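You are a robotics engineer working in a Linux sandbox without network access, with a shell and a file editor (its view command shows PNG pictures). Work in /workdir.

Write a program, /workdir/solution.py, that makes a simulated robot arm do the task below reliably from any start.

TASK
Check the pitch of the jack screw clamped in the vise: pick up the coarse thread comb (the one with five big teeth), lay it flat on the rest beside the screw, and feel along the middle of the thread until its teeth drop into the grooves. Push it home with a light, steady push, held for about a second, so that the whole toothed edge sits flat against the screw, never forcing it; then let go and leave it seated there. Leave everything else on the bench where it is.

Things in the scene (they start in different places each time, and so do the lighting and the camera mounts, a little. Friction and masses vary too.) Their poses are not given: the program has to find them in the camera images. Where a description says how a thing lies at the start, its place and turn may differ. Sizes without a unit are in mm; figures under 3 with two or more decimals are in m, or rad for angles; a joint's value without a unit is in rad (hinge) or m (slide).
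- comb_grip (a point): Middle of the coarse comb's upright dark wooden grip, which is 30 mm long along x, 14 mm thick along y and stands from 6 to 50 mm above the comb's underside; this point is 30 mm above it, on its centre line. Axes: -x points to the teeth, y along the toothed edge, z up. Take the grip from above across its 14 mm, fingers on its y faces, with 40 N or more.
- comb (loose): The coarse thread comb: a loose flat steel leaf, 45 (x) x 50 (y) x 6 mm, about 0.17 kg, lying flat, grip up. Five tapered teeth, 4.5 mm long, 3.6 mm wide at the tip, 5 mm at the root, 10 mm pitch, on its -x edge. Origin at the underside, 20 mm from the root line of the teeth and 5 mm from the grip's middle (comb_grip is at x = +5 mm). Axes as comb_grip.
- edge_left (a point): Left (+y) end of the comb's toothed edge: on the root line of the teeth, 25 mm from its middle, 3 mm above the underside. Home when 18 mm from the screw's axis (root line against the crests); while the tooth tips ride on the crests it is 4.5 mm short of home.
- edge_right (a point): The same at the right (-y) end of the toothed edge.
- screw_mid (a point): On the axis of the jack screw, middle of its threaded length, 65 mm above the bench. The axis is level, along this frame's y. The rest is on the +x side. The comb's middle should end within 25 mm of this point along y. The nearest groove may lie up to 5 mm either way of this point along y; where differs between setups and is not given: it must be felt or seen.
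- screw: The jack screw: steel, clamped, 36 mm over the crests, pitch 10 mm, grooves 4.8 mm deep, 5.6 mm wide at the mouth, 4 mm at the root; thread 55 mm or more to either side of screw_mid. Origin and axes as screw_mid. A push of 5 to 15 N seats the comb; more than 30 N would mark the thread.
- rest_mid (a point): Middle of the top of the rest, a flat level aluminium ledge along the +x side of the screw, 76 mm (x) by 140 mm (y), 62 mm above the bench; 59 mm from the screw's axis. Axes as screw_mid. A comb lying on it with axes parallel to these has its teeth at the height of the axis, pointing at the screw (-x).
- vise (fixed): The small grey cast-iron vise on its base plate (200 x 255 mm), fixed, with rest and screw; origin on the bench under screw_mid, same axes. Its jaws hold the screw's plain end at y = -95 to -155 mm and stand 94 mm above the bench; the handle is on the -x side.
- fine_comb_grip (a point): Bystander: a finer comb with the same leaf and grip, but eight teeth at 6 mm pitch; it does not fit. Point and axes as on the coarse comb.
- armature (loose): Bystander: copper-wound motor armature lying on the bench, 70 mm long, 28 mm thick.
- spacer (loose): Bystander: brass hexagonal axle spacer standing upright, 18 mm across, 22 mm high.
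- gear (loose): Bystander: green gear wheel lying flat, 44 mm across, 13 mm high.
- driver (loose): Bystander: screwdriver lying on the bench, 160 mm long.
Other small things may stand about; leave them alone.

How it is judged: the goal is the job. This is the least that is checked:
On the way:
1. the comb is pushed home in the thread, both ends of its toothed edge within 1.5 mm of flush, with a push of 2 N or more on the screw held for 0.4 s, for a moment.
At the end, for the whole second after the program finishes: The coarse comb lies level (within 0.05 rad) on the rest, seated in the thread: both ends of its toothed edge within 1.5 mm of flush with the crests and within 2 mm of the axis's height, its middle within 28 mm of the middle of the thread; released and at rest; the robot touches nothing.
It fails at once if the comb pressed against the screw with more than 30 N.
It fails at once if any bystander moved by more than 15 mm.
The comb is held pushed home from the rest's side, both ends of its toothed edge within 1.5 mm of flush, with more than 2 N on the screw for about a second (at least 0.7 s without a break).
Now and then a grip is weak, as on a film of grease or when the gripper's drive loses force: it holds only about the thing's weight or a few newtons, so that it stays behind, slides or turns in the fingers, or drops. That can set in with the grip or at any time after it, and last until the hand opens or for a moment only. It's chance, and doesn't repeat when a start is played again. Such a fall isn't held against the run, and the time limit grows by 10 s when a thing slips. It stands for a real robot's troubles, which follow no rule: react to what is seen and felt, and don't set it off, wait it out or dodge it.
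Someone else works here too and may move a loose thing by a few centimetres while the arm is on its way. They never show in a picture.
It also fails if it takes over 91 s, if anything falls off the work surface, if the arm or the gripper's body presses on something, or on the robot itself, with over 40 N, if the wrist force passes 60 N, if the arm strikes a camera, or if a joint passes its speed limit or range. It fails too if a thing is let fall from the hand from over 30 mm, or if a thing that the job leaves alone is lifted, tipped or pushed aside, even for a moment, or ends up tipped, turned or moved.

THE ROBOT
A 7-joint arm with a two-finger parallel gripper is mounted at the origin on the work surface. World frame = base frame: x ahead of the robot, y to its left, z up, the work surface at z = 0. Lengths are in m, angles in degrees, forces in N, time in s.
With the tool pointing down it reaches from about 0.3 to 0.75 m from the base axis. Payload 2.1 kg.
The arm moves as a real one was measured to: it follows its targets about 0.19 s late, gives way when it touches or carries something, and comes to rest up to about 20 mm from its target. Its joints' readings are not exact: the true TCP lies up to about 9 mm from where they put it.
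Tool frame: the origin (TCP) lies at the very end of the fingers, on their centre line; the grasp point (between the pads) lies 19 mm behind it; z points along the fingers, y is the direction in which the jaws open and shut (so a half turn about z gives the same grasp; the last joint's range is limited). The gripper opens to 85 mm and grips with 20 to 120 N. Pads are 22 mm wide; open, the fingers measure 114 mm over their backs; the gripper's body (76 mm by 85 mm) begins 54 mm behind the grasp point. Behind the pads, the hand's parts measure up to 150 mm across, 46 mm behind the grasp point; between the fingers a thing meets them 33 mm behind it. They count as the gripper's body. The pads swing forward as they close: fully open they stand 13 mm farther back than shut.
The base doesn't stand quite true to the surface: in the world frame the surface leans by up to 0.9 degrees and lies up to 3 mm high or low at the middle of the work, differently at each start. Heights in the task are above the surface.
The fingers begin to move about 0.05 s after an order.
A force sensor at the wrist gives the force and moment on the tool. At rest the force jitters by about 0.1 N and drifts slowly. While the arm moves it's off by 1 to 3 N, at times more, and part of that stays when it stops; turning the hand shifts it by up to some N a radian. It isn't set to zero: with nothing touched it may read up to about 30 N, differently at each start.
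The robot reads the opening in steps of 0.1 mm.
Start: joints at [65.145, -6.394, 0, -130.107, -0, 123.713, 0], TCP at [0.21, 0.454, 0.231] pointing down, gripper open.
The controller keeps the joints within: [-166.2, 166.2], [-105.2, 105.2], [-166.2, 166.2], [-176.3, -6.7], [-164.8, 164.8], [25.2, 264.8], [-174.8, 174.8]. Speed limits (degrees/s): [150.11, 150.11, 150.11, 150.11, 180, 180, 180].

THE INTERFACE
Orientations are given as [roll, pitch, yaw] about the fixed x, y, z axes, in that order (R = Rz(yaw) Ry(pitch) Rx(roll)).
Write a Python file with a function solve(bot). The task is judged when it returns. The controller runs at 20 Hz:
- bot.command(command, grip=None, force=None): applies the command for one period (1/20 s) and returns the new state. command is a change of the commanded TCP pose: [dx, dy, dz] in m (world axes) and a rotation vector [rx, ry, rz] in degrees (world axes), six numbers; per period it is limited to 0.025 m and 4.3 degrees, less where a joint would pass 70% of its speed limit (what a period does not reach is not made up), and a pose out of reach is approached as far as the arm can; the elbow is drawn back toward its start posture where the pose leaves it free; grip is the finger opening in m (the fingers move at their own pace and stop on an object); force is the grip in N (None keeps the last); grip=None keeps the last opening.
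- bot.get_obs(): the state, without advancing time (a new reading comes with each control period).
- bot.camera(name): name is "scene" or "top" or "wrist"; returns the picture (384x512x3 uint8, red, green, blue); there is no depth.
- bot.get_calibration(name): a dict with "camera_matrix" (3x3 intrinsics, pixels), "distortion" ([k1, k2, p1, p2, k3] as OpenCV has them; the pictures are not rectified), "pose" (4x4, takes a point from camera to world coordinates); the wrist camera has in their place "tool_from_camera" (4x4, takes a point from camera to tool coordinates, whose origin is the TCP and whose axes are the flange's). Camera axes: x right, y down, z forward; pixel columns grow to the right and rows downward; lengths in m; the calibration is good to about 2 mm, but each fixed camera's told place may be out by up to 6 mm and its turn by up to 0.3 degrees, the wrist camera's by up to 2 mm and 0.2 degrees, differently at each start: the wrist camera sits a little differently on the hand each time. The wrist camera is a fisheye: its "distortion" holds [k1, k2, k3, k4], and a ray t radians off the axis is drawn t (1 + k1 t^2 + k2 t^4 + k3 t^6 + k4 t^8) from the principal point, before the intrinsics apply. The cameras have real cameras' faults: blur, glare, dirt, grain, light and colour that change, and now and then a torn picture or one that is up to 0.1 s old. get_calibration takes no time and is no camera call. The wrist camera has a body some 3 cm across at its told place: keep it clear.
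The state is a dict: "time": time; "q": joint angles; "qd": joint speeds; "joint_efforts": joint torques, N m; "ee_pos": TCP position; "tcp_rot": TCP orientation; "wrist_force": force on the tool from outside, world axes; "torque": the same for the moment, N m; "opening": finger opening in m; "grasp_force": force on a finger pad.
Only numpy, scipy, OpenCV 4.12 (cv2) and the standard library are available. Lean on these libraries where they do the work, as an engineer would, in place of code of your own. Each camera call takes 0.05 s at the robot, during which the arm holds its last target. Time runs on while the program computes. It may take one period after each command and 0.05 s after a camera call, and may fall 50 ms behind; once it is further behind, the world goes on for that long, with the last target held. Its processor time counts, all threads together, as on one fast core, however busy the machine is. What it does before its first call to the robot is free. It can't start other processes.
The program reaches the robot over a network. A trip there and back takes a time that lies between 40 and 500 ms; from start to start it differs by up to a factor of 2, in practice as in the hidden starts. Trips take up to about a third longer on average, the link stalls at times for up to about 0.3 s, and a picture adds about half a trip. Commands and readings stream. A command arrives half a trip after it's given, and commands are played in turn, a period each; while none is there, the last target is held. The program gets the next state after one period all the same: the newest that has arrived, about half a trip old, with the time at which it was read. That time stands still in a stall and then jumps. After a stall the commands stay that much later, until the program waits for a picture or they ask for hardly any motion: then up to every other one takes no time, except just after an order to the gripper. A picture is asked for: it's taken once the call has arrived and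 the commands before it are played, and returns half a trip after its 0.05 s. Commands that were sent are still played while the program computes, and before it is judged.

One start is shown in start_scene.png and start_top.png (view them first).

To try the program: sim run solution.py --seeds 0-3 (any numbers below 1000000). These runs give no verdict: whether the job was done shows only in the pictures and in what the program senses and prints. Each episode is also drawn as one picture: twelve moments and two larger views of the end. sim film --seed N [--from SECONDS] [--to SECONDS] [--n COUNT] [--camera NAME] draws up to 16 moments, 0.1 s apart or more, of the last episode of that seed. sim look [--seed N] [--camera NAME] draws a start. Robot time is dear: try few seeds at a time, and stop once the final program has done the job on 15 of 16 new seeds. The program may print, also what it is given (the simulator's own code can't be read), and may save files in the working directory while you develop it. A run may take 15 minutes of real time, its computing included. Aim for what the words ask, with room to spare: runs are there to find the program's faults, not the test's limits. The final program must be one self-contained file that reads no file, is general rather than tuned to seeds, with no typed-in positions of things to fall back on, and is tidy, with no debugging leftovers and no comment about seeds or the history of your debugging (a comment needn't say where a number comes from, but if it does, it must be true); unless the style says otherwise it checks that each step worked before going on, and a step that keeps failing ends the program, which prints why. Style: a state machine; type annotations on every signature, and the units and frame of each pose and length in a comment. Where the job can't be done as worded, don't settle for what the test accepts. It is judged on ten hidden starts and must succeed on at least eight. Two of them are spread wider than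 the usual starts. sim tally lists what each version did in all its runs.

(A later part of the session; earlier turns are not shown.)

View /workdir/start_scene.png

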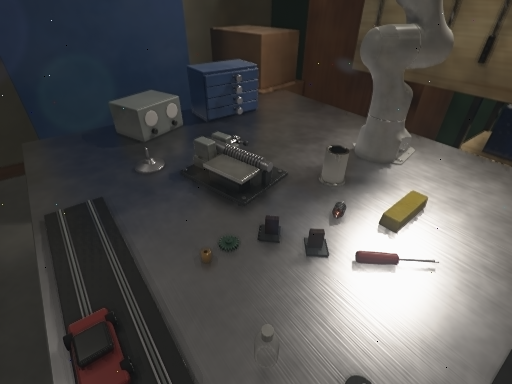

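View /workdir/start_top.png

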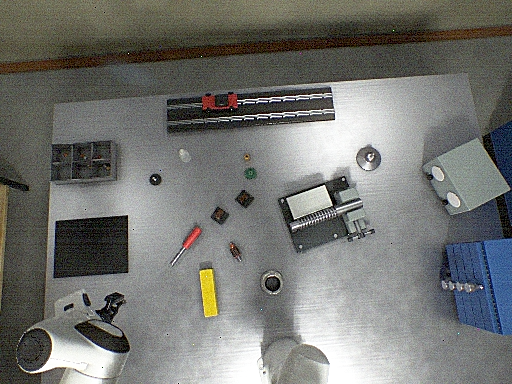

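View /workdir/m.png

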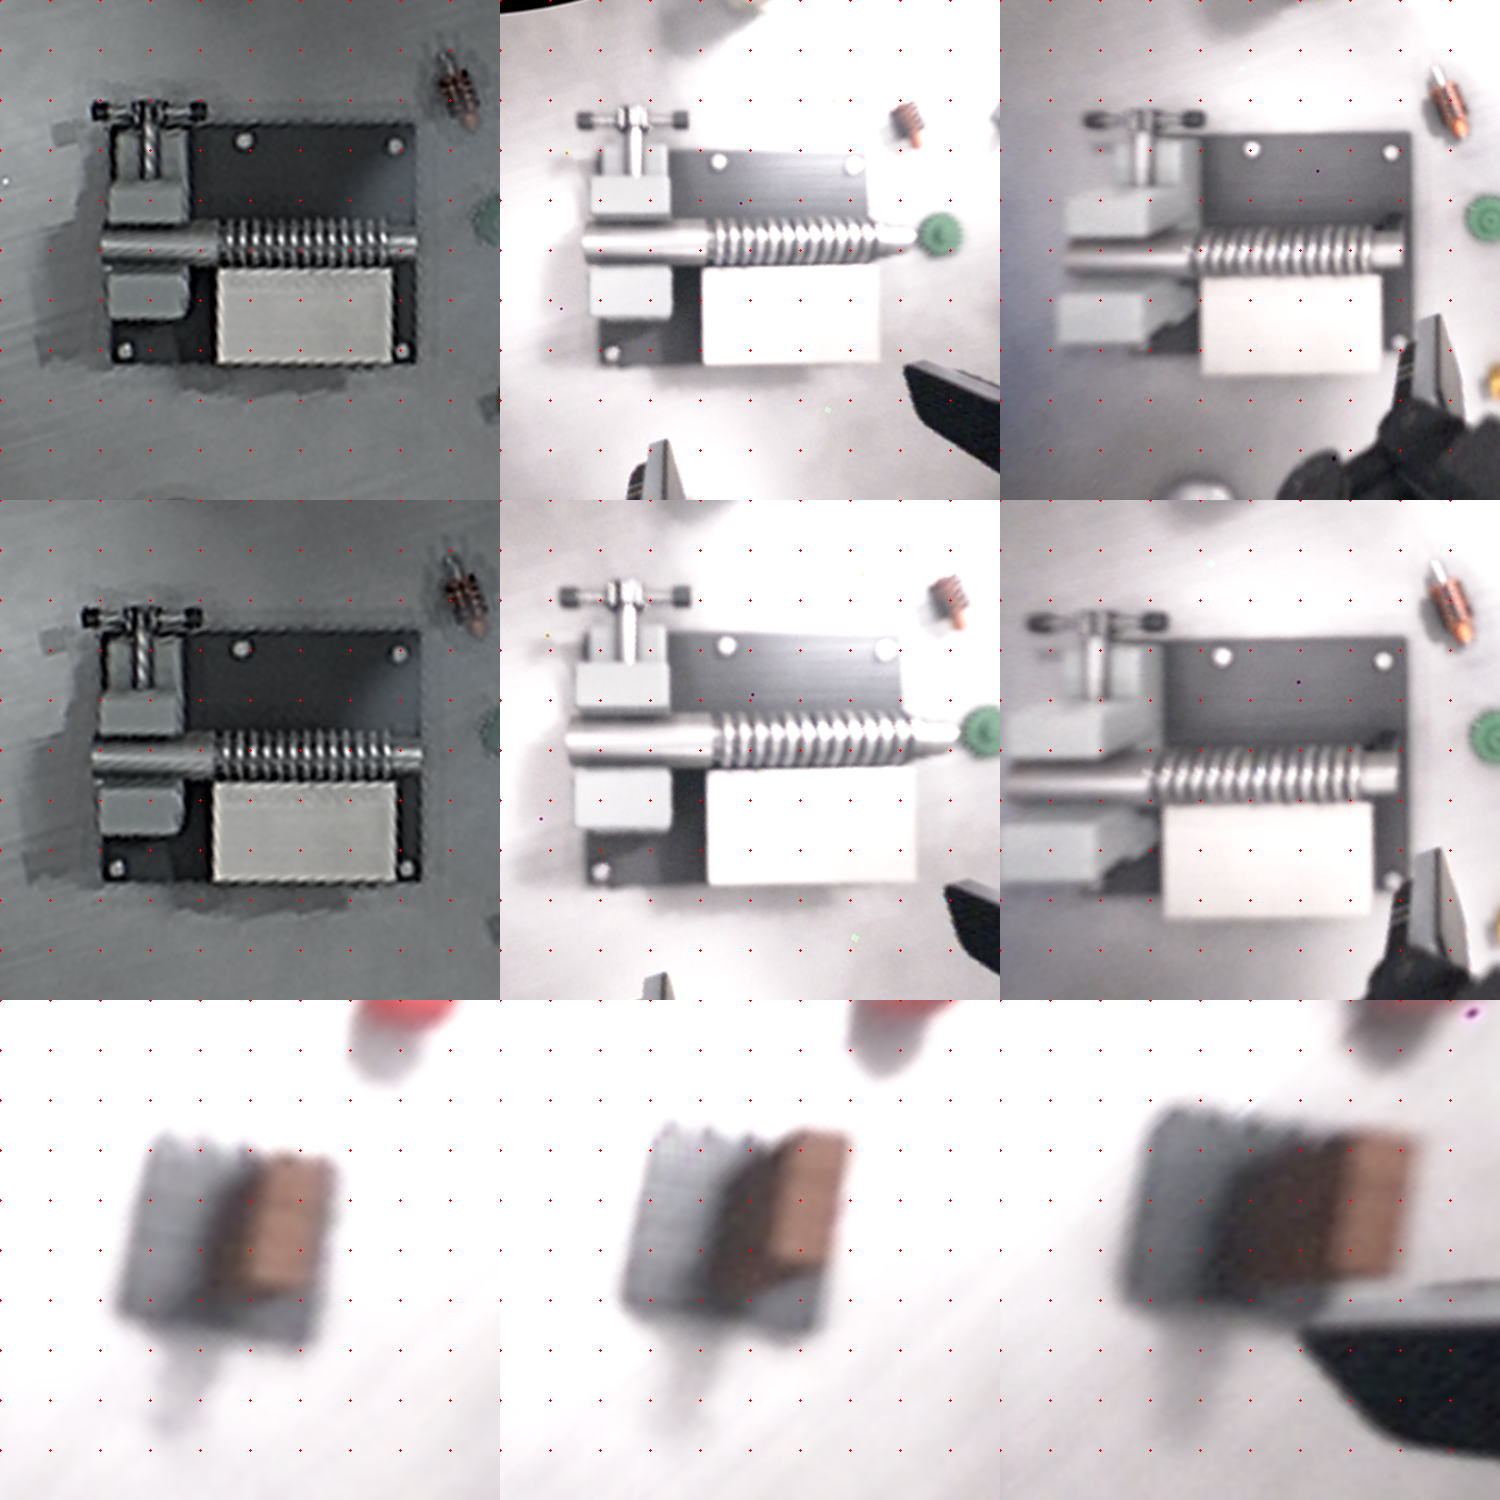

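```bash
cd /workdir; mkdir -p src; cat > src/a_vision.py <<'E'
"""Seat the coarse thread comb in the jack screw.

The vise and the combs are found by fitting box models to edges in the pictures; the rest, the
crests and the grooves are then found by touch. The job itself is the state machine in `Job`.

Lengths are in m, angles in rad, forces in N and times in s unless a comment says otherwise.
A pose is a 4x4 matrix that takes points from the named thing's frame to the world frame.
"""
from __future__ import annotations

from collections import deque
from dataclasses import dataclass
from enum import Enum, auto
from typing import Any, Callable, Sequence

import cv2
import numpy as np
from numpy.typing import ArrayLike
from scipy.optimize import least_squares
from scipy.spatial.transform import Rotation

cv2.setNumThreads(1)

Array = np.ndarray
DARK, BRIGHT, BROWN = range(3)  # picture channels: the ways a part can stand out


@dataclass(frozen=True)
class Box:
    """A part of a thing, aligned with that thing's axes."""
    low: tuple[float, float, float]  # m, the thing's frame
    high: tuple[float, float, float]  # m, the thing's frame
    channel: int = DARK
    spacing: float = 0.004  # m between samples along its outline


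# The comb; m, comb frame.
LEAF = Box((-0.022, -0.025, 0.0), (0.025, 0.025, 0.006), DARK)  # takes in half the teeth's length
GRIP = Box((-0.010, -0.007, 0.006), (0.020, 0.007, 0.050), BROWN)
COMB = (LEAF, GRIP)
GRIP_X = 0.005
ROOT_X = -0.020
TOOTH_LENGTH = 0.0045
COARSE_PITCH = 0.010
FINE_PITCH = 0.006

# The vise; m, vise frame.
PLATE = Box((-0.090, -0.160, 0.0), (0.110, 0.095, 0.010), DARK, 0.010)
REST = Box((0.021, -0.070, 0.060), (0.097, 0.070, 0.062), BRIGHT, 0.005)
VISE = (PLATE, REST)
SCREW = Box((-0.018, -0.165, 0.047), (0.016, 0.092, 0.075))
JAWS = Box((-0.115, -0.170, 0.010), (0.062, -0.080, 0.094))
REST_Z = 0.062
HOME_X = 0.018 - ROOT_X  # where the origin of a seated comb lies


# ---------------------------------------------------------------------------------- geometry

def make_pose(position: ArrayLike, yaw: float = 0.0) -> Array:
    """A level pose at `position` (m), turned by `yaw` (rad), both in the parent frame."""
    pose = np.eye(4)
    pose[:3, :3] = Rotation.from_rotvec([0.0, 0.0, yaw]).as_matrix()
    pose[:3, 3] = position
    return pose


def nudged(pose: Array, change: Array) -> Array:
    """`pose` after a shift (change[:3], m) and a turn (change[3:6], rad) in its own frame."""
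    step = make_pose(change[:3])
    step[:3, :3] = Rotation.from_rotvec(change[3:6]).as_matrix()
    return pose @ step


def transform(pose: Array, points: ArrayLike) -> Array:
    """Points (m) taken from the pose's own frame to its parent frame."""
    return np.asarray(points) @ pose[:3, :3].T + pose[:3, 3]


def local(pose: Array, points: ArrayLike) -> Array:
    """Points (m) taken from the pose's parent frame to its own frame."""
    return (np.asarray(points) - pose[:3, 3]) @ pose[:3, :3]


def yaw_of(pose: Array) -> float:
    """Heading (rad) of the pose's x axis in the parent frame."""
    return float(np.arctan2(pose[1, 0], pose[0, 0]))


def pose_error(goal: Array, pose: Array) -> tuple[Array, Array]:
    """Shift (m) and rotation vector (rad), world axes, that take `pose` to `goal`."""
    turn = Rotation.from_matrix(goal[:3, :3] @ pose[:3, :3].T).as_rotvec()
    return goal[:3, 3] - pose[:3, 3], turn


def apart(first: Array, second: Array) -> float:
    """Level distance (m) between two poses in the same frame."""
    return float(np.linalg.norm(first[:2, 3] - second[:2, 3]))


def blocked(eye: Array, points: Array, boxes: Sequence[Box]) -> Array:
    """Which points a box hides from the eye (all in m, in the boxes' frame)."""
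    hidden = np.zeros(len(points), bool)
    rays = points - eye + 1e-12
    for box in boxes:
        to_low, to_high = (box.low - eye) / rays, (box.high - eye) / rays
        enter = np.minimum(to_low, to_high).max(axis=1)
        leave = np.maximum(to_low, to_high).min(axis=1)
        hidden |= (enter < leave) & (enter < 0.995) & (leave > 0.0)
    return hidden


def hand_boxes(opening: float) -> list[Box]:
    """Rough hull of the hand (m, tool frame) at a finger opening (m)."""
    half = opening / 2
    tip = 0.002 - 0.013 * (opening / 0.085) ** 2
    boxes = [Box((-0.038, -0.070, -0.130), (0.038, 0.070, -0.068))]
    for side in (-1, 1):
        inner, outer = sorted((side * (half + 0.0005), side * (half + 0.018)))
        boxes.append(Box((-0.013, inner, -0.045), (0.013, outer, tip)))
        inner, outer = sorted((side * min(half + 0.002, 0.020), side * (half + 0.045)))
        boxes.append(Box((-0.021, inner, -0.100), (0.021, outer, tip - 0.036)))
    return boxes


# ------------------------------------------------------------------------------------ vision

class View:
    """A picture, as DARK, BRIGHT and BROWN channels, with the camera that took it."""

    def __init__(self, image: Array, calibration: dict[str, Any], tool: Array,
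                 opening: float) -> None:
        """`tool` is the TCP pose (m, world) and `opening` the fingers' gap (m) at the time."""
        self.fisheye = "tool_from_camera" in calibration
        self.matrix = np.asarray(calibration["camera_matrix"], float)
        self.distortion = np.asarray(calibration["distortion"], float)
        self.pose = (tool @ calibration["tool_from_camera"] if self.fisheye
                     else np.asarray(calibration["pose"], float))  # camera; m, world
        self.tool = tool
        self.hand = hand_boxes(opening)
        rgb = cv2.GaussianBlur(cv2.medianBlur(image, 3).astype(np.float32), (0, 0), 0.7)
        grey = rgb.mean(axis=2) / 255
        middle = rgb[40:260:4, 120:400:4].reshape(-1, 3) + 1
        usable = (middle.min(axis=1) > 40) & (middle.max(axis=1) < 245)
        if usable.any():  # balance the colours on the grey bench
            rgb = rgb / np.median(middle[usable] / middle[usable, 1:2], axis=0)
        red, others = rgb[..., 0], 0.7 * rgb[..., 1] + 0.3 * rgb[..., 2]
        self.channels = cv2.merge([-grey, grey, 2 * (red - others) / (red + others + 20)])

    def project(self, points: Array) -> Array:
        """Pixels (column, row) of points (m, world)."""
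        project = cv2.fisheye.projectPoints if self.fisheye else cv2.projectPoints
        pixels = project(local(self.pose, points).reshape(-1, 1, 3), np.zeros(3), np.zeros(3),
                         self.matrix, self.distortion)[0]
        return pixels.reshape(*points.shape[:-1], 2)

    def point_at(self, pixel: Array, height: float) -> Array:
        """Where a pixel's ray comes down to z = `height` (m, world)."""
        undistort = cv2.fisheye.undistortPoints if self.fisheye else cv2.undistortPoints
        flat = undistort(np.reshape(pixel, (1, 1, 2)), self.matrix, self.distortion)
        ray = self.pose[:3, :3] @ np.append(flat, 1.0)
        return self.pose[:3, 3] + ray * (height - self.pose[2, 3]) / min(ray[2], -1e-3)

    def sample(self, pixels: Array) -> Array:
        """The channels at a two-dimensional array of pixels."""
        return cv2.remap(self.channels, pixels.astype(np.float32), None, cv2.INTER_LINEAR,
                         borderMode=cv2.BORDER_REPLICATE)


@dataclass
class Outline:
    """Samples of the silhouette that a model shows in one view."""
    points: Array  # m, model frame
    part: Array  # index of the box that each sample is on
    pixels: Array
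    normals: Array  # outward unit vectors in the picture


@dataclass
class Fit:
    """A model laid over the pictures."""
    pose: Array  # m, world
    support: Array  # for each part, the share of its outline that lies on an edge

    @property
    def score(self) -> float:
        return float(self.support.mean())


def silhouette(box: Box, eye: Array) -> tuple[Array, Array]:
    """Points (m) and tangents on the edges that bound a box seen from `eye` (its frame)."""
    ends = np.array([box.low, box.high])
    faces_eye = np.array([eye < ends[0], eye > ends[1]])
    points, tangents = [], []
    for along in range(3):
        first, second = (along + 1) % 3, (along + 2) % 3
        count = int((ends[1, along] - ends[0, along]) / box.spacing)
        for i, j in np.ndindex(2, 2):
            if count > 1 and faces_eye[i, first] != faces_eye[j, second]:
                edge = np.empty((count, 3))
                edge[:, along] = np.linspace(*ends[:, along], count + 2)[1:-1]
                edge[:, first], edge[:, second] = ends[i, first], ends[j, second]
                points.append(edge)
                tangents.append(np.tile(np.eye(3)[along], (count, 1)))
    return np.vstack(points), np.vstack(tangents)


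def outline(view: View, model: Sequence[Box], pose: Array) -> Outline | None:
    """The visible silhouette of a model at `pose` (m, world); None if hardly any shows."""
    eye = local(pose, view.pose[:3, 3])
    screens = [*model, SCREW, JAWS] if model is VISE else model
    rows = []
    for index, box in enumerate(model):
        points, tangents = silhouette(box, eye)
        inward = np.mean([box.low, box.high], axis=0) - points
        seen = ~blocked(eye, points, [other for other in screens if other is not box])
        rows.append((points[seen], tangents[seen], inward[seen], np.full(seen.sum(), index)))
    points, tangents, inward, part = (np.concatenate(column) for column in zip(*rows))
    world = transform(pose, np.stack([points, points + 0.001 * tangents, points + inward]))
    pixels, ahead, inside = view.project(world)
    normals = (ahead - pixels)[:, ::-1] * [1, -1]
    normals /= np.linalg.norm(normals, axis=1, keepdims=True) + 1e-9
    normals *= np.sign(np.sum(normals * (pixels - inside), axis=1, keepdims=True))
    seen = ~blocked(local(view.tool, view.pose[:3, 3]), local(view.tool, world[0]), view.hand)
    seen &= np.all((pixels > 3) & (pixels < np.array(view.channels.shape[1::-1]) - 4), axis=1)
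    if seen.sum() < 10:
        return None
    return Outline(points[seen], part[seen], pixels[seen], normals[seen])


def find_edges(view: View, model: Sequence[Box], line: Outline,
               reach: float) -> tuple[Array, Array]:
    """For each sample, the best edge pixel within `reach` pixels and its clearness (0 to 1)."""
    offsets = np.arange(-reach - 1, reach + 1.01, 0.25)
    values = view.sample(line.pixels[:, None] + offsets[:, None] * line.normals[:, None])
    samples = np.arange(len(values))
    profile = values[samples, :, np.array([box.channel for box in model])[line.part]]
    fall, offsets = profile[:, :-8] - profile[:, 8:], offsets[4:-4]
    best = np.argmax(fall * np.exp(-0.5 * (offsets / (1.3 * reach)) ** 2), axis=1)
    clearness = np.clip((fall[samples, best] - 0.01) / 0.04, 0, 1) * (np.abs(offsets[best]) < reach)
    return line.pixels + offsets[best, None] * line.normals, clearness


def fit_model(views: Sequence[View], model: Sequence[Box], guess: Array, spread: ArrayLike,
              reaches: Sequence[float] = (6, 4, 3)) -> Fit:
    """Pull a model from `guess` (m, world) onto the edges in the views.

    `spread` is how far the guess may be out along (m) and about (rad) the model's axes. Each part
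    may also swell or shrink by a pixel or so in each view, as blur and glare make it do.
    """
    spread = np.asarray(spread, float)
    unknowns = np.zeros(6 + len(views) * len(model))
    matches: list[tuple[int, Outline, Array, Array]] = []

    def misses(values: Array) -> Array:
        pose = nudged(guess, values[:6] * spread)
        swell = 0.5 * values[6:].reshape(len(views), -1)  # pixels
        return np.concatenate([
            np.sum((views[i].project(transform(pose, line.points)) - edges) * line.normals, axis=1)
            + swell[i, line.part] for i, line, edges, _ in matches])

    def residuals(values: Array, weights: Array) -> Array:
        return np.concatenate([misses(values) * weights, values])

    for reach in reaches:
        lines = [outline(view, model, nudged(guess, unknowns[:6] * spread)) for view in views]
        matches = [(i, line, *find_edges(views[i], model, line, reach))
                   for i, line in enumerate(lines) if line is not None]
        if not matches:
            return Fit(guess, np.zeros(len(model)))
        clearness = np.concatenate([match[3] for match in matches])
        unknowns = least_squares(residuals, unknowns, args=(clearness,), loss="cauchy",
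                                 f_scale=reach / 2.5, max_nfev=6, ftol=1e-2).x
    on_edge = clearness * np.exp(-0.5 * (misses(unknowns) / 1.2) ** 2)
    part = np.concatenate([match[1].part for match in matches])
    counts = np.maximum(np.bincount(part, minlength=len(model)), 5)
    return Fit(nudged(guess, unknowns[:6] * spread),
               np.bincount(part, on_edge, len(model)) / counts)


# How far a guess may be out: along x, y, z (m) and about x, y, z (rad) of the thing's frame.
ON_A_KNOWN_LEVEL = (0.010, 0.010, 0.0, 0.0, 0.0, 0.3)
LYING_FLAT = (0.010, 0.010, 0.004, 0.0, 0.0, 0.2)


def find_vise(view: View) -> Fit:
    """Search all of the bench within the arm's reach for the vise."""
    cell = 0.005  # m, side of a cell of the bench map
    xs, ys = np.arange(0.1, 1.0, cell), np.arange(-0.7, 0.7, cell)  # m, world
    grid = np.stack(np.meshgrid(xs, ys, [REST_Z * 0.7], indexing="ij"), axis=-1)[:, :, 0]
    bench = np.log(view.sample(view.project(grid))[..., BRIGHT] + 0.1)
    half = 38  # cells from the template's middle to its border
    cells = np.moveaxis(np.mgrid[-half:half + 1, -half:half + 1], 0, -1) * cell
    guesses = []
    for yaw in np.radians(np.arange(-180, 180, 6)):
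        flat = cells @ make_pose((0, 0, 0), yaw)[:2, :2]  # m, vise frame
        template = np.zeros(flat.shape[:2], np.float32)
        for box, shade in ((PLATE, -1.0), (JAWS, -0.2), (SCREW, -0.2), (REST, 0.7)):
            template[np.all((flat > box.low[:2]) & (flat < box.high[:2]), axis=-1)] = shade
        _, match, _, (column, row) = cv2.minMaxLoc(
            cv2.matchTemplate(bench, template, cv2.TM_CCOEFF_NORMED))
        guesses.append((match, make_pose((xs[row + half], ys[column + half], 0.0), yaw)))
    guesses.sort(key=lambda guess: -guess[0])
    return max((fit_model([view], VISE, pose, ON_A_KNOWN_LEVEL, (8, 5, 3))
                for _, pose in guesses[:3]), key=lambda fit: fit.score)


def turned_about_grip(comb: Array, angle: float) -> Array:
    """A comb pose (m, world) turned by `angle` (rad) about the grip's upright centre line."""
    return comb @ make_pose((GRIP_X, 0, 0), angle) @ make_pose((-GRIP_X, 0, 0))


def fit_comb_at(view: View, foot: Array) -> Fit:
    """The best comb, at any turn, whose grip stands over `foot` (m, world)."""
    guesses = []
    for yaw in np.radians(np.arange(0, 360, 15)):
        pose = make_pose(foot, yaw) @ make_pose((-GRIP_X, 0, 0))
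        line = outline(view, COMB, pose)
        if line is not None:
            edges, clearness = find_edges(view, COMB, line, 4)
            nearness = np.exp(-np.sum((edges - line.pixels) ** 2, axis=1) / 8)
            guesses.append((np.mean(clearness * nearness), pose))
    guesses.sort(key=lambda guess: -guess[0])
    return max((fit_model([view], COMB, pose, ON_A_KNOWN_LEVEL, (5, 3)) for _, pose in guesses[:4]),
               key=lambda fit: fit.score, default=Fit(make_pose(foot), np.zeros(len(COMB))))


def find_combs(view: View, level_at: Callable[[Array], float], levels: Sequence[float]) -> list[Fit]:
    """Comb-like things within the arm's reach, best first.

    `levels` are the heights (m, world) a comb may lie at; `level_at` tells which of them is under
    a point (m, world).
    """
    fits: list[Fit] = []
    tried: list[Array] = []
    for threshold in (0.10, 0.20):
        brown = (view.channels[..., BROWN] > threshold).astype(np.uint8)
        brown = cv2.morphologyEx(brown, cv2.MORPH_OPEN, np.ones((3, 3), np.uint8))
        _, _, stats, centres = cv2.connectedComponentsWithStats(brown)
        for pixels, centre in zip(stats[1:, cv2.CC_STAT_AREA], centres[1:]):
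            for level in levels:
                middle = view.point_at(centre, level + 0.032)  # of the grip; m, world
                area = pixels * (np.linalg.norm(middle - view.pose[:3, 3]) / view.matrix[0, 0]) ** 2
                if (2e-4 < area < 2.2e-3 and middle[0] > 0.2 and 0.28 < np.hypot(*middle[:2]) < 0.82
                        and abs(level_at(middle) - level) < 0.003
                        and all(np.linalg.norm(middle - other) > 0.004 for other in tried)):
                    tried.append(middle)
                    fits.append(fit_comb_at(view, np.append(middle[:2], level)))
    return distinct(fits)


def distinct(fits: Sequence[Fit]) -> list[Fit]:
    """The best fit at each place, best first."""
    kept: list[Fit] = []
    for fit in sorted(fits, key=lambda fit: -fit.score):
        if all(apart(fit.pose, other.pose) > 0.035 for other in kept):
            kept.append(fit)
    return kept


def tooth_ripple(view: View, comb: Array, pitch: float) -> float:
    """How purely (0 to 1) the toothed edge of a comb (m, world) ripples at `pitch` (m)."""
    xs = ROOT_X - TOOTH_LENGTH / 2 + np.linspace(-0.002, 0.002, 5)  # m, comb frame
    ys = np.linspace(-0.021, 0.021, 85)  # m, comb frame
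    strip = np.stack(np.meshgrid(xs, ys, [0.003], indexing="ij"), axis=-1)[:, :, 0]
    shade = view.sample(view.project(transform(comb, strip)))[..., DARK].mean(axis=0)
    shade = shade - np.polynomial.Polynomial.fit(ys, shade, 3)(ys)
    power = 2 * np.abs(np.mean(shade * np.exp(2j * np.pi * ys / pitch))) ** 2
    return float(power / (shade.var() + 0.004 ** 2))
E
cat > vt.py <<'E'
import sys,pickle,time; sys.path.insert(0,'src')
from a_vision import *
np.set_printoptions(precision=3,suppress=True,linewidth=200)
def tool(s):
    T=np.eye(4);T[:3,:3]=Rotation.from_euler('xyz',s['tcp_rot'],degrees=True).as_matrix();T[:3,3]=s['ee_pos'];return T
def views(D): 
    V=[]
    for n,im,s in D['pics']:
        v=View(im,D['cal'][n],tool(s),s['opening']);v.im=im;v.name=n;v.t=s['time'];V.append(v)
    return V
def fs(f): return f"{f.pose[:3,3]*1e3} yaw {np.degrees(yaw_of(f.pose)):.2f} sup {f.support}"
def draw(v,items,k=2):
    o=cv2.resize(v.im[...,::-1],None,fx=k,fy=k,interpolation=cv2.INTER_CUBIC)
    for m,p in items:
        l=outline(v,m,p)
        if l is None: continue
        for q,pt in zip(l.pixels,l.part): cv2.circle(o,tuple(int(x) for x in (q+.5)*k),1,[(0,255,0),(255,255,0)][pt],-1)
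    return o
if __name__=='__main__':
    V=views(pickle.load(open(sys.argv[1],'rb')));O=[]
    for i in (0,3,4,5,6,7):
        v=V[i];t=time.time();f=find_vise(v);print(i,'vise',fs(f),time.time()-t);t=time.time()
        C=find_combs(v,lambda p:0,[0]);print(time.time()-t)
        for c in C: print('   ',fs(c),round(tooth_ripple(v,c.pose,.01),2),round(tooth_ripple(v,c.pose,.006),2))
        O.append(draw(v,[(VISE,f.pose)]+[(COMB,c.pose) for c in C])[100:600,150:950])
    cv2.imwrite('m.png',np.vstack([np.hstack(O[i:i+2]) for i in (0,2,4)]))
E
OPENBLAS_NUM_THREADS=1 python3 vt.py data/p1_8742.pkl
```

View /workdir/m.png

```text
0 vise [506.353 -42.599   0.   ] yaw -16.52 sup [0.957 0.977] 0.1116032600402832
0.15390872955322266
    [459.423 231.405   0.   ] yaw -48.62 sup [0.978 0.91 ] 0.07 0.01
    [436.93  112.708   0.   ] yaw 174.54 sup [0.648 0.837] 0.0 0.0
    [684.988  75.792   0.   ] yaw 90.82 sup [0.382 0.918] 0.01 0.0
    [414.406 331.577   0.   ] yaw -48.41 sup [0.426 0.678] 0.01 0.0
3 vise [509.517 -54.934   0.   ] yaw -15.94 sup [0.919 0.949] 0.08556938171386719
0.14840364456176758
    [459.408 219.368   0.   ] yaw -48.87 sup [0.952 0.879] 0.27 0.04
    [445.138 104.635   0.   ] yaw -166.10 sup [0.497 0.817] 0.02 0.0
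    [424.105 297.975   0.   ] yaw -52.32 sup [0.393 0.478] 0.01 0.01
    [259.723 210.983   0.   ] yaw -85.81 sup [0.445 0.142] 0.0 0.0
    [661.397 188.641   0.   ] yaw 0.00 sup [0. 0.] 0.1 0.02
    [680.756  73.511   0.   ] yaw 0.00 sup [0. 0.] 0.0 0.0
4 vise [626.383  63.316   0.   ] yaw 148.28 sup [0.214 0.299] 0.08462190628051758
0.14047002792358398
    [457.7   222.206   0.   ] yaw -50.83 sup [0.876 0.914] 0.15 0.0
    [443.781 105.528   0.   ] yaw -167.06 sup [0.429 0.691] 0.07 0.0
    [423.698 293.796   0.   ] yaw -60.29 sup [0.276 0.37 ] 0.05 0.01
    [275.624 201.711   0.   ] yaw 71.65 sup [0.314 0.187] 0.01 0.01
    [643.199 183.526   0.   ] yaw 0.00 sup [0. 0.] 0.0 0.01
5 vise [ 765. -155.    0.] yaw -156.00 sup [0. 0.] 0.06309032440185547
0.16044974327087402
    [457.514 226.172   0.   ] yaw -49.80 sup [0.893 0.721] 0.56 0.0
    [439.857 106.758   0.   ] yaw -179.31 sup [0.439 0.577] 0.03 0.01
    [426.428 298.006   0.   ] yaw 163.17 sup [0.355 0.175] 0.09 0.0
    [268.882 209.159   0.   ] yaw -105.08 sup [0.24  0.149] 0.05 0.01
6 vise [507.064 -53.778   0.   ] yaw -16.08 sup [0.911 0.98 ] 0.0873575210571289
0.1902482509613037
    [446.358 105.266   0.   ] yaw -170.34 sup [0.365 0.799] 0.02 0.0
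    [266.537 731.13    0.   ] yaw 136.17 sup [0.555 0.58 ] 0.01 0.0
    [460.758 217.519   0.   ] yaw 127.79 sup [0.343 0.482] 0.07 0.0
    [426.942 297.1     0.   ] yaw -35.14 sup [0.08  0.519] 0.01 0.01
    [660.566 191.873   0.   ] yaw 0.00 sup [0. 0.] 0.03 0.02
    [668.29   80.194   0.   ] yaw 0.00 sup [0. 0.] 0.1 0.04
7 vise [ 755. -185.    0.] yaw 132.00 sup [0. 0.] 0.06595849990844727
0.13446569442749023
    [650.564 187.04    0.   ] yaw -46.62 sup [0.992 0.   ] 0.12 0.01
    [434.827 250.305   0.   ] yaw 123.96 sup [0.304 0.428] 0.0 0.0
    [429.888  80.155   0.   ] yaw -1.99 sup [0.145 0.33 ] 0.0 0.0
```

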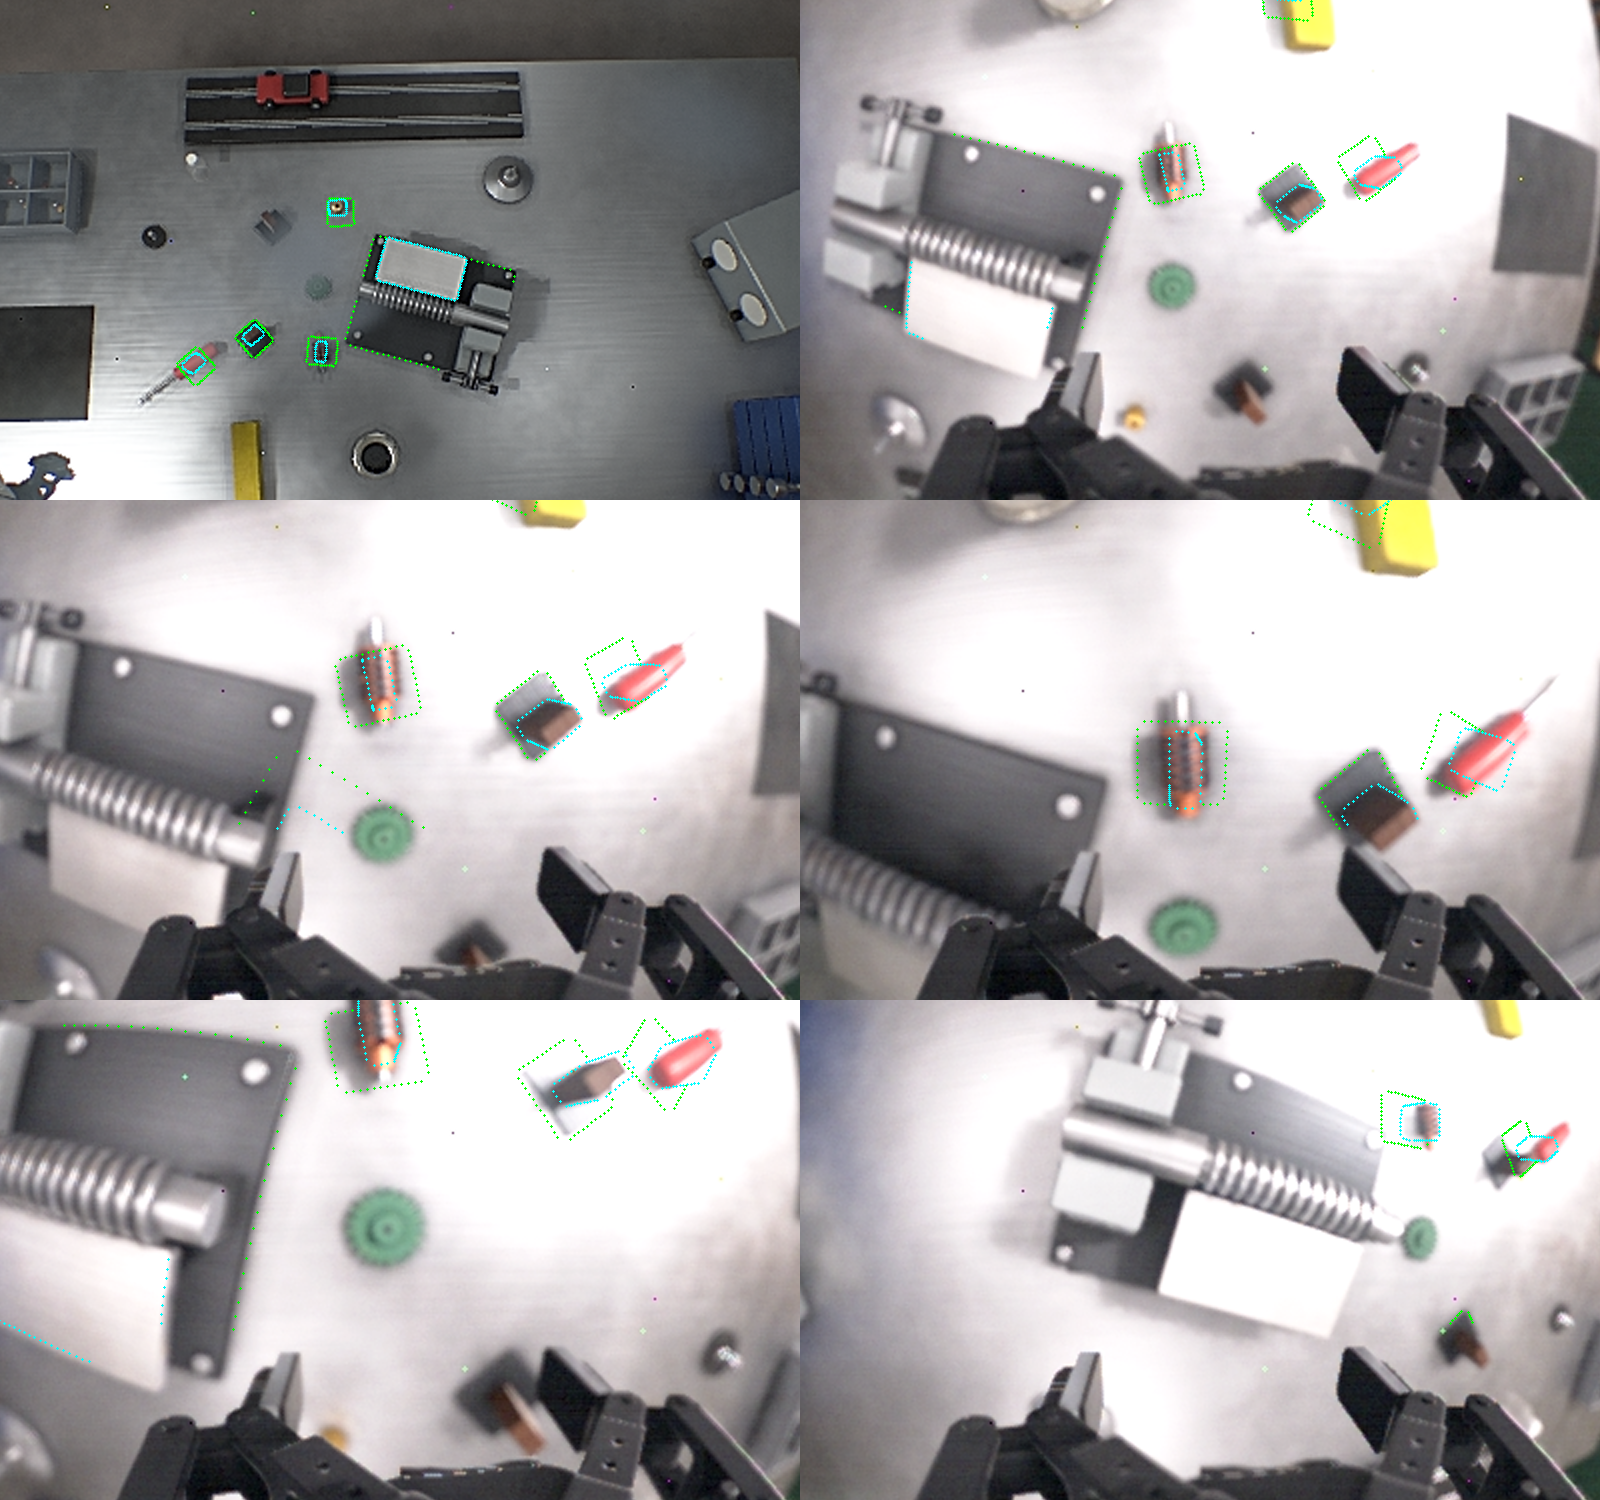

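```bash
cd /workdir; python3 - <<'E'
s=open('src/a_vision.py').read()
a=s.index("    half = opening / 2\n");b=s.index("    return boxes\n")
s=s[:a]+'''    half = opening / 2
    tip = 0.001 - 0.013 * (opening / 0.085) ** 2
    boxes = [Box((-0.030, -0.045, -0.130), (0.030, 0.045, -0.094))]
    for side in (-1, 1):
        for width, inner, outer, back in ((0.012, half + 0.0005, half + 0.010, 0.0),
                                          (0.016, half + 0.0005, half + 0.030, 0.035),
                                          (0.020, 0.5 * half + 0.004, half + 0.030, 0.050)):
            right, left = sorted((side * inner, side * outer))
            boxes.append(Box((-width, right, -0.100), (width, left, tip - back)))
'''+s[b:]
open('src/a_vision.py','w').write(s)
E
cat > src/b_arm.py <<'E'


# --------------------------------------------------------------------------------------- arm

PERIOD = 0.05  # s
ARM_LAG = 0.19  # s
STILL = np.zeros(3)
POINTING_DOWN = np.diag([1.0, -1.0, -1.0, 1.0])  # the tool's axes in a level frame


class Arm:
    """The robot behind its slow link: readings, pictures and motions."""

    def __init__(self, bot: Any) -> None:
        self.bot = bot
        self.state = bot.get_obs()
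        self.recent = deque([self.state], maxlen=6)  # the newest distinct readings
        self.stale = 0  # periods since the last new reading
        self.target = self.pose  # commanded TCP pose; m, world
        self.sent = deque([self.target], maxlen=40)  # the newest targets
        self.zero = np.zeros(6)  # N and N m, world axes
        self.trips: list[float] = []  # s, round trips measured on camera calls

    @property
    def time(self) -> float:
        return float(self.state["time"])

    @property
    def opening(self) -> float:
        """Gap between the fingers (m)."""
        return float(self.state["opening"])

    @property
    def pose(self) -> Array:
        """Measured TCP pose (m, world)."""
        pose = make_pose(self.state["ee_pos"])
        pose[:3, :3] = Rotation.from_euler("xyz", self.state["tcp_rot"], degrees=True).as_matrix()
        return pose

    @property
    def delay(self) -> float:
        """Time (s) from giving a command to reading its effect."""
        return ARM_LAG + PERIOD + float(np.median(self.trips or [0.5]))

    def wrench(self, readings: int = 3) -> Array:
        """Mean force (N) and moment (N m) on the tool since `tare`, world axes."""
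        newest = list(self.recent)[-readings:]
        return np.mean([[*s["wrist_force"], *s["torque"]] for s in newest], axis=0) - self.zero

    def tare(self) -> None:
        self.zero = self.zero + self.wrench(5)

    def _read(self, state: dict[str, Any]) -> None:
        self.stale = 0 if state["time"] > self.time else self.stale + 1
        self.state = state
        if not self.stale:
            self.recent.append(state)

    def look(self, camera: str = "wrist") -> View:
        asked = self.time
        image = self.bot.camera(camera)
        self._read(self.bot.get_obs())
        self.trips.append(float(np.clip((self.time - asked - PERIOD) / 1.5, 0.04, 0.7)))
        return View(image, self.bot.get_calibration(camera), self.pose, self.opening)

    def step(self, shift: Array = STILL, turn: Array = STILL, grip: float | None = None,
             force: float | None = None) -> None:
        """For one period, move the target by `shift` (m) and `turn` (rad), world axes."""
        self.target = self.target.copy()
        self.target[:3, 3] += shift
        self.target[:3, :3] = Rotation.from_rotvec(turn).as_matrix() @ self.target[:3, :3]
        self.sent.append(self.target)
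        self._read(self.bot.command([*shift, *np.degrees(turn)], grip=grip, force=force))

    def wait(self, seconds: float) -> None:
        for _ in range(round(seconds / PERIOD)):
            self.step()

    def come_to_rest(self) -> None:
        """Wait until the commands sent have been played and the joints have stopped."""
        self.wait(self.delay + 0.1)
        for _ in range(30):
            if self.stale < 2 and np.abs(self.state["qd"]).max() < 0.8:  # degrees/s
                return
            self.step()

    def glide(self, shift: Array, turn: Array = STILL, speed: float = 0.2,
              stop: Callable[[], bool] | None = None) -> bool:
        """Move the target smoothly by `shift` (m) and `turn` (rad), world axes, at a mean `speed`
        (m/s). If `stop` fires, take back the commands still under way and return False."""
        seconds = max(np.linalg.norm(shift) / speed, np.linalg.norm(turn) / 0.75) + 0.15
        phase = np.linspace(0.0, 1.0, int(seconds / PERIOD) + 2)
        for done, share in enumerate(np.diff(phase ** 2 * (3 - 2 * phase)), start=1):
            self.step(shift * share, turn * share)
            if stop is not None and stop():
                self.take_back(min(done * PERIOD, self.delay))
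                return False
        return True

    def take_back(self, seconds: float) -> None:
        """Return the target to where it was `seconds` ago."""
        self.glide(*pose_error(self.sent[-1 - round(seconds / PERIOD)], self.target))

    def move(self, goal: Array, speed: float = 0.2, stop: Callable[[], bool] | None = None) -> bool:
        """Glide the target to the TCP pose `goal` (m, world)."""
        return self.glide(*pose_error(goal, self.target), speed, stop)

    def trim(self, goal: Array, distance: float, angle: float, tries: int,
             stop: Callable[[], bool] | None = None) -> None:
        """Offset the target until the arm rests within `distance` (m) and `angle` (rad) of the
        TCP pose `goal` (m, world), or the tries run out."""
        self.come_to_rest()
        for _ in range(tries):
            shift, turn = pose_error(goal, self.pose)
            if np.abs(shift).max() < distance and np.abs(turn).max() < angle:
                return
            if stop is not None and stop():
                return
            self.glide(shift, turn)
            self.come_to_rest()

    def set_fingers(self, opening: float, force: float | None = None) -> None:
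        """Order an opening (m) and wait until the fingers stop."""
        self.step(grip=opening, force=force)
        self.wait(self.delay + 0.1)
        for _ in range(40):
            if self.stale < 2 and abs(self.opening - self.recent[-4]["opening"]) < 0.00025:
                return
            self.step()
E
cat > src/z_dev.py <<'E'


import pickle as _pk, traceback as _tb
_solve = solve
class _Rec:
    def __init__(s, bot):
        s.b = bot; s.D = dict(cal={n: bot.get_calibration(n) for n in ('scene','top','wrist')}, pics=[], log=[], marks=[])
    def get_obs(s): return s.b.get_obs()
    def get_calibration(s, n): return s.b.get_calibration(n)
    def camera(s, n):
        im = s.b.camera(n); s.D['pics'].append((n, im, s.b.get_obs())); return im
    def command(s, c, grip=None, force=None):
        st = s.b.command(c, grip=grip, force=force); s.D['log'].append((np.array(c), grip, st)); return st
def solve(bot):
    global _R
    np.set_printoptions(precision=2, suppress=True, linewidth=200)
    _R = r = _Rec(bot)
    try: _solve(r)
    except Exception: print(_tb.format_exc())
    finally:
        name = 'data/%s_%04d.pkl' % (_TAG, abs(r.D['cal']['top']['pose'][0][3])*1e6 % 1e4)
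        _pk.dump(r.D, open(name, 'wb')); print('saved', name)
E
cat > src/p2.py <<'E'
_TAG='p2'
def fs(f): return f"{f.pose[:3,3]*1e3} yaw {np.degrees(yaw_of(f.pose)):.2f} sup {f.support}"
def solve(bot):
    arm=Arm(bot); top=arm.look('top'); vise=find_vise(top); print('vise',fs(vise))
    arm.move(make_pose((.62,.19,.22))@POINTING_DOWN,.25);arm.come_to_rest();v1=arm.look()
    C=find_combs(v1,lambda p:0,[0]); 
    for c in C[:4]: print(fs(c))
    arm.move(vise.pose@make_pose((.1,0,.19))@POINTING_DOWN,.25);arm.come_to_rest();v2=arm.look()
    vise=fit_model([v1,v2],VISE,vise.pose,(.015,.015,.008,0,0,.1),(10,6,3,3));print('vise',fs(vise),arm.time,arm.delay)
    arm.step(grip=.055)
    for c in C[:2]:
        if abs(yaw_of(c.pose))>2: c.pose=turned_about_grip(c.pose,np.pi)
        arm.move(c.pose@make_pose((.02,0,.14))@POINTING_DOWN,.25)
        arm.move(c.pose@make_pose((.02,0,.085))@POINTING_DOWN,.15);arm.come_to_rest();v=arm.look()
        f=fit_model([v1,v],COMB,c.pose,LYING_FLAT,(8,5,3));print(arm.time,fs(f),tooth_ripple(v,f.pose,.01),tooth_ripple(v,f.pose,.006))
E
cat src/a_vision.py src/b_arm.py src/p2.py src/z_dev.py > probe2.py; sim run probe2.py --seeds 1-4
```

```text
seed 1: ran (21.37 s, 0.53 s of it while the program computed)
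  peaks (forces smoothed over 0.04 s; joint_speed as a share of its limit): {'wrist_N': 1.2, 'joint_speed': 0.35}
  printed:
    vise [ 584.03 -139.3     0.  ] yaw 15.87 sup [0.96 0.98]
    [670.41 117.94   0.  ] yaw 111.41 sup [0.98 0.94]
    [485.84 168.59   0.  ] yaw -12.06 sup [0.91 0.92]
    [417.6  104.68   0.  ] yaw -2.84 sup [0.39 0.93]
    [491.81 319.65   0.  ] yaw 144.60 sup [0.4  0.51]
    vise [ 591.66 -163.3     1.15] yaw 16.33 sup [0.56 0.7 ] 8.7417 0.39000000000000024
    14.075 [670.49 119.88   2.2 ] yaw 111.75 sup [0.74 0.76] 0.4655701549058547 0.025918291551865077
    19.9917 [482.69 172.81  -2.18] yaw -11.32 sup [0.66 0.55] 0.040150870389356545 0.12659377456257007
    saved data/p2_5937.pkl
seed 2: ran (18.01 s, 0.46 s of it while the program computed)
  peaks (forces smoothed over 0.04 s; joint_speed as a share of its limit): {'wrist_N': 1.36, 'joint_speed': 0.44}; upsets: ['comb was moved 19 mm at 11.9 s']
  printed:
    vise [ 431.15 -229.74    0.  ] yaw -13.38 sup [0.91 0.96]
    [509.44 166.3    0.  ] yaw 7.09 sup [0.96 0.94]
    [679.92 154.87   0.  ] yaw -14.16 sup [0.97 0.89]
    [483.49 254.59   0.  ] yaw 146.65 sup [0.5  0.77]
    [416.1   78.52   0.  ] yaw 27.73 sup [0.25 0.83]
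    vise [ 424.3  -240.16   -5.91] yaw -13.42 sup [0.46 0.58] 9.3583 0.38446666666666673
    14.1833 [508.47 167.42   1.46] yaw 6.84 sup [0.7  0.52] 0.13065157428278723 0.022740975776736477
    16.625 [690.86 153.59 -29.2 ] yaw -12.28 sup [0.61 0.63] 0.03359145162760343 0.005111222340692775
    saved data/p2_9161.pkl
seed 3: ran (17.15 s, 0.36 s of it while the program computed)
  peaks (forces smoothed over 0.04 s; joint_speed as a share of its limit): {'wrist_N': 1.76, 'joint_speed': 0.29}; upsets: ['comb was moved 25 mm at 1.6 s']
  printed:
    vise [ 561.27 -170.33    0.  ] yaw 3.90 sup [0.89 0.96]
    [619.94 189.58   0.  ] yaw 15.14 sup [0.95 0.86]
    [507.14 283.37   0.  ] yaw -1.37 sup [0.98 0.78]
    [428.59  75.05   0.  ] yaw 9.78 sup [0.4  0.89]
    [313.57 219.47   0.  ] yaw 100.71 sup [0.43 0.46]
    vise [ 560.14 -177.96    0.8 ] yaw 3.57 sup [0.59 0.64] 8.925 0.42333333333333345
    13.3667 [616.05 188.38  15.66] yaw 13.81 sup [0.88 0.7 ] 0.08988429310871973 0.017646659791521923
    15.7583 [506.61 289.87  -8.06] yaw 0.78 sup [0.75 0.63] 0.2975090047033141 0.0068389463602152555
    saved data/p2_7377.pkl
seed 4: ran (18.42 s, 0.47 s of it while the program computed)
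  peaks (forces smoothed over 0.04 s; joint_speed as a share of its limit): {'wrist_N': 1.58, 'joint_speed': 0.36}
  printed:
    vise [ 516.61 -193.94    0.  ] yaw -14.13 sup [0.91 0.97]
    [538.8  132.42   0.  ] yaw 5.73 sup [0.97 0.95]
    [625.65 213.25   0.  ] yaw -0.94 sup [0.95 0.86]
    [312.7  230.96   0.  ] yaw -88.44 sup [0.74 0.86]
    [455.41 110.33   0.  ] yaw -147.76 sup [0.36 0.8 ]
    vise [ 519.7  -205.72    1.54] yaw -13.44 sup [0.57 0.63] 9.8333 0.5288666666666666
    14.625 [536.65 136.16   0.18] yaw 6.14 sup [0.71 0.58] 0.6562446196747918 0.011986566628862497
    17.0083 [629.08 217.58 -16.7 ] yaw -0.89 sup [0.86 0.78] 0.05647538594477754 0.20379199141954202
    saved data/p2_2675.pkl
seed 1 drawn, picture: /workdir/pics/film_5_1.png
seed 2 drawn, picture: /workdir/pics/film_5_2.png
seed 3 drawn, picture: /workdir/pics/film_5_3.png
seed 4 drawn, picture: /workdir/pics/film_5_4.png
4 run
```

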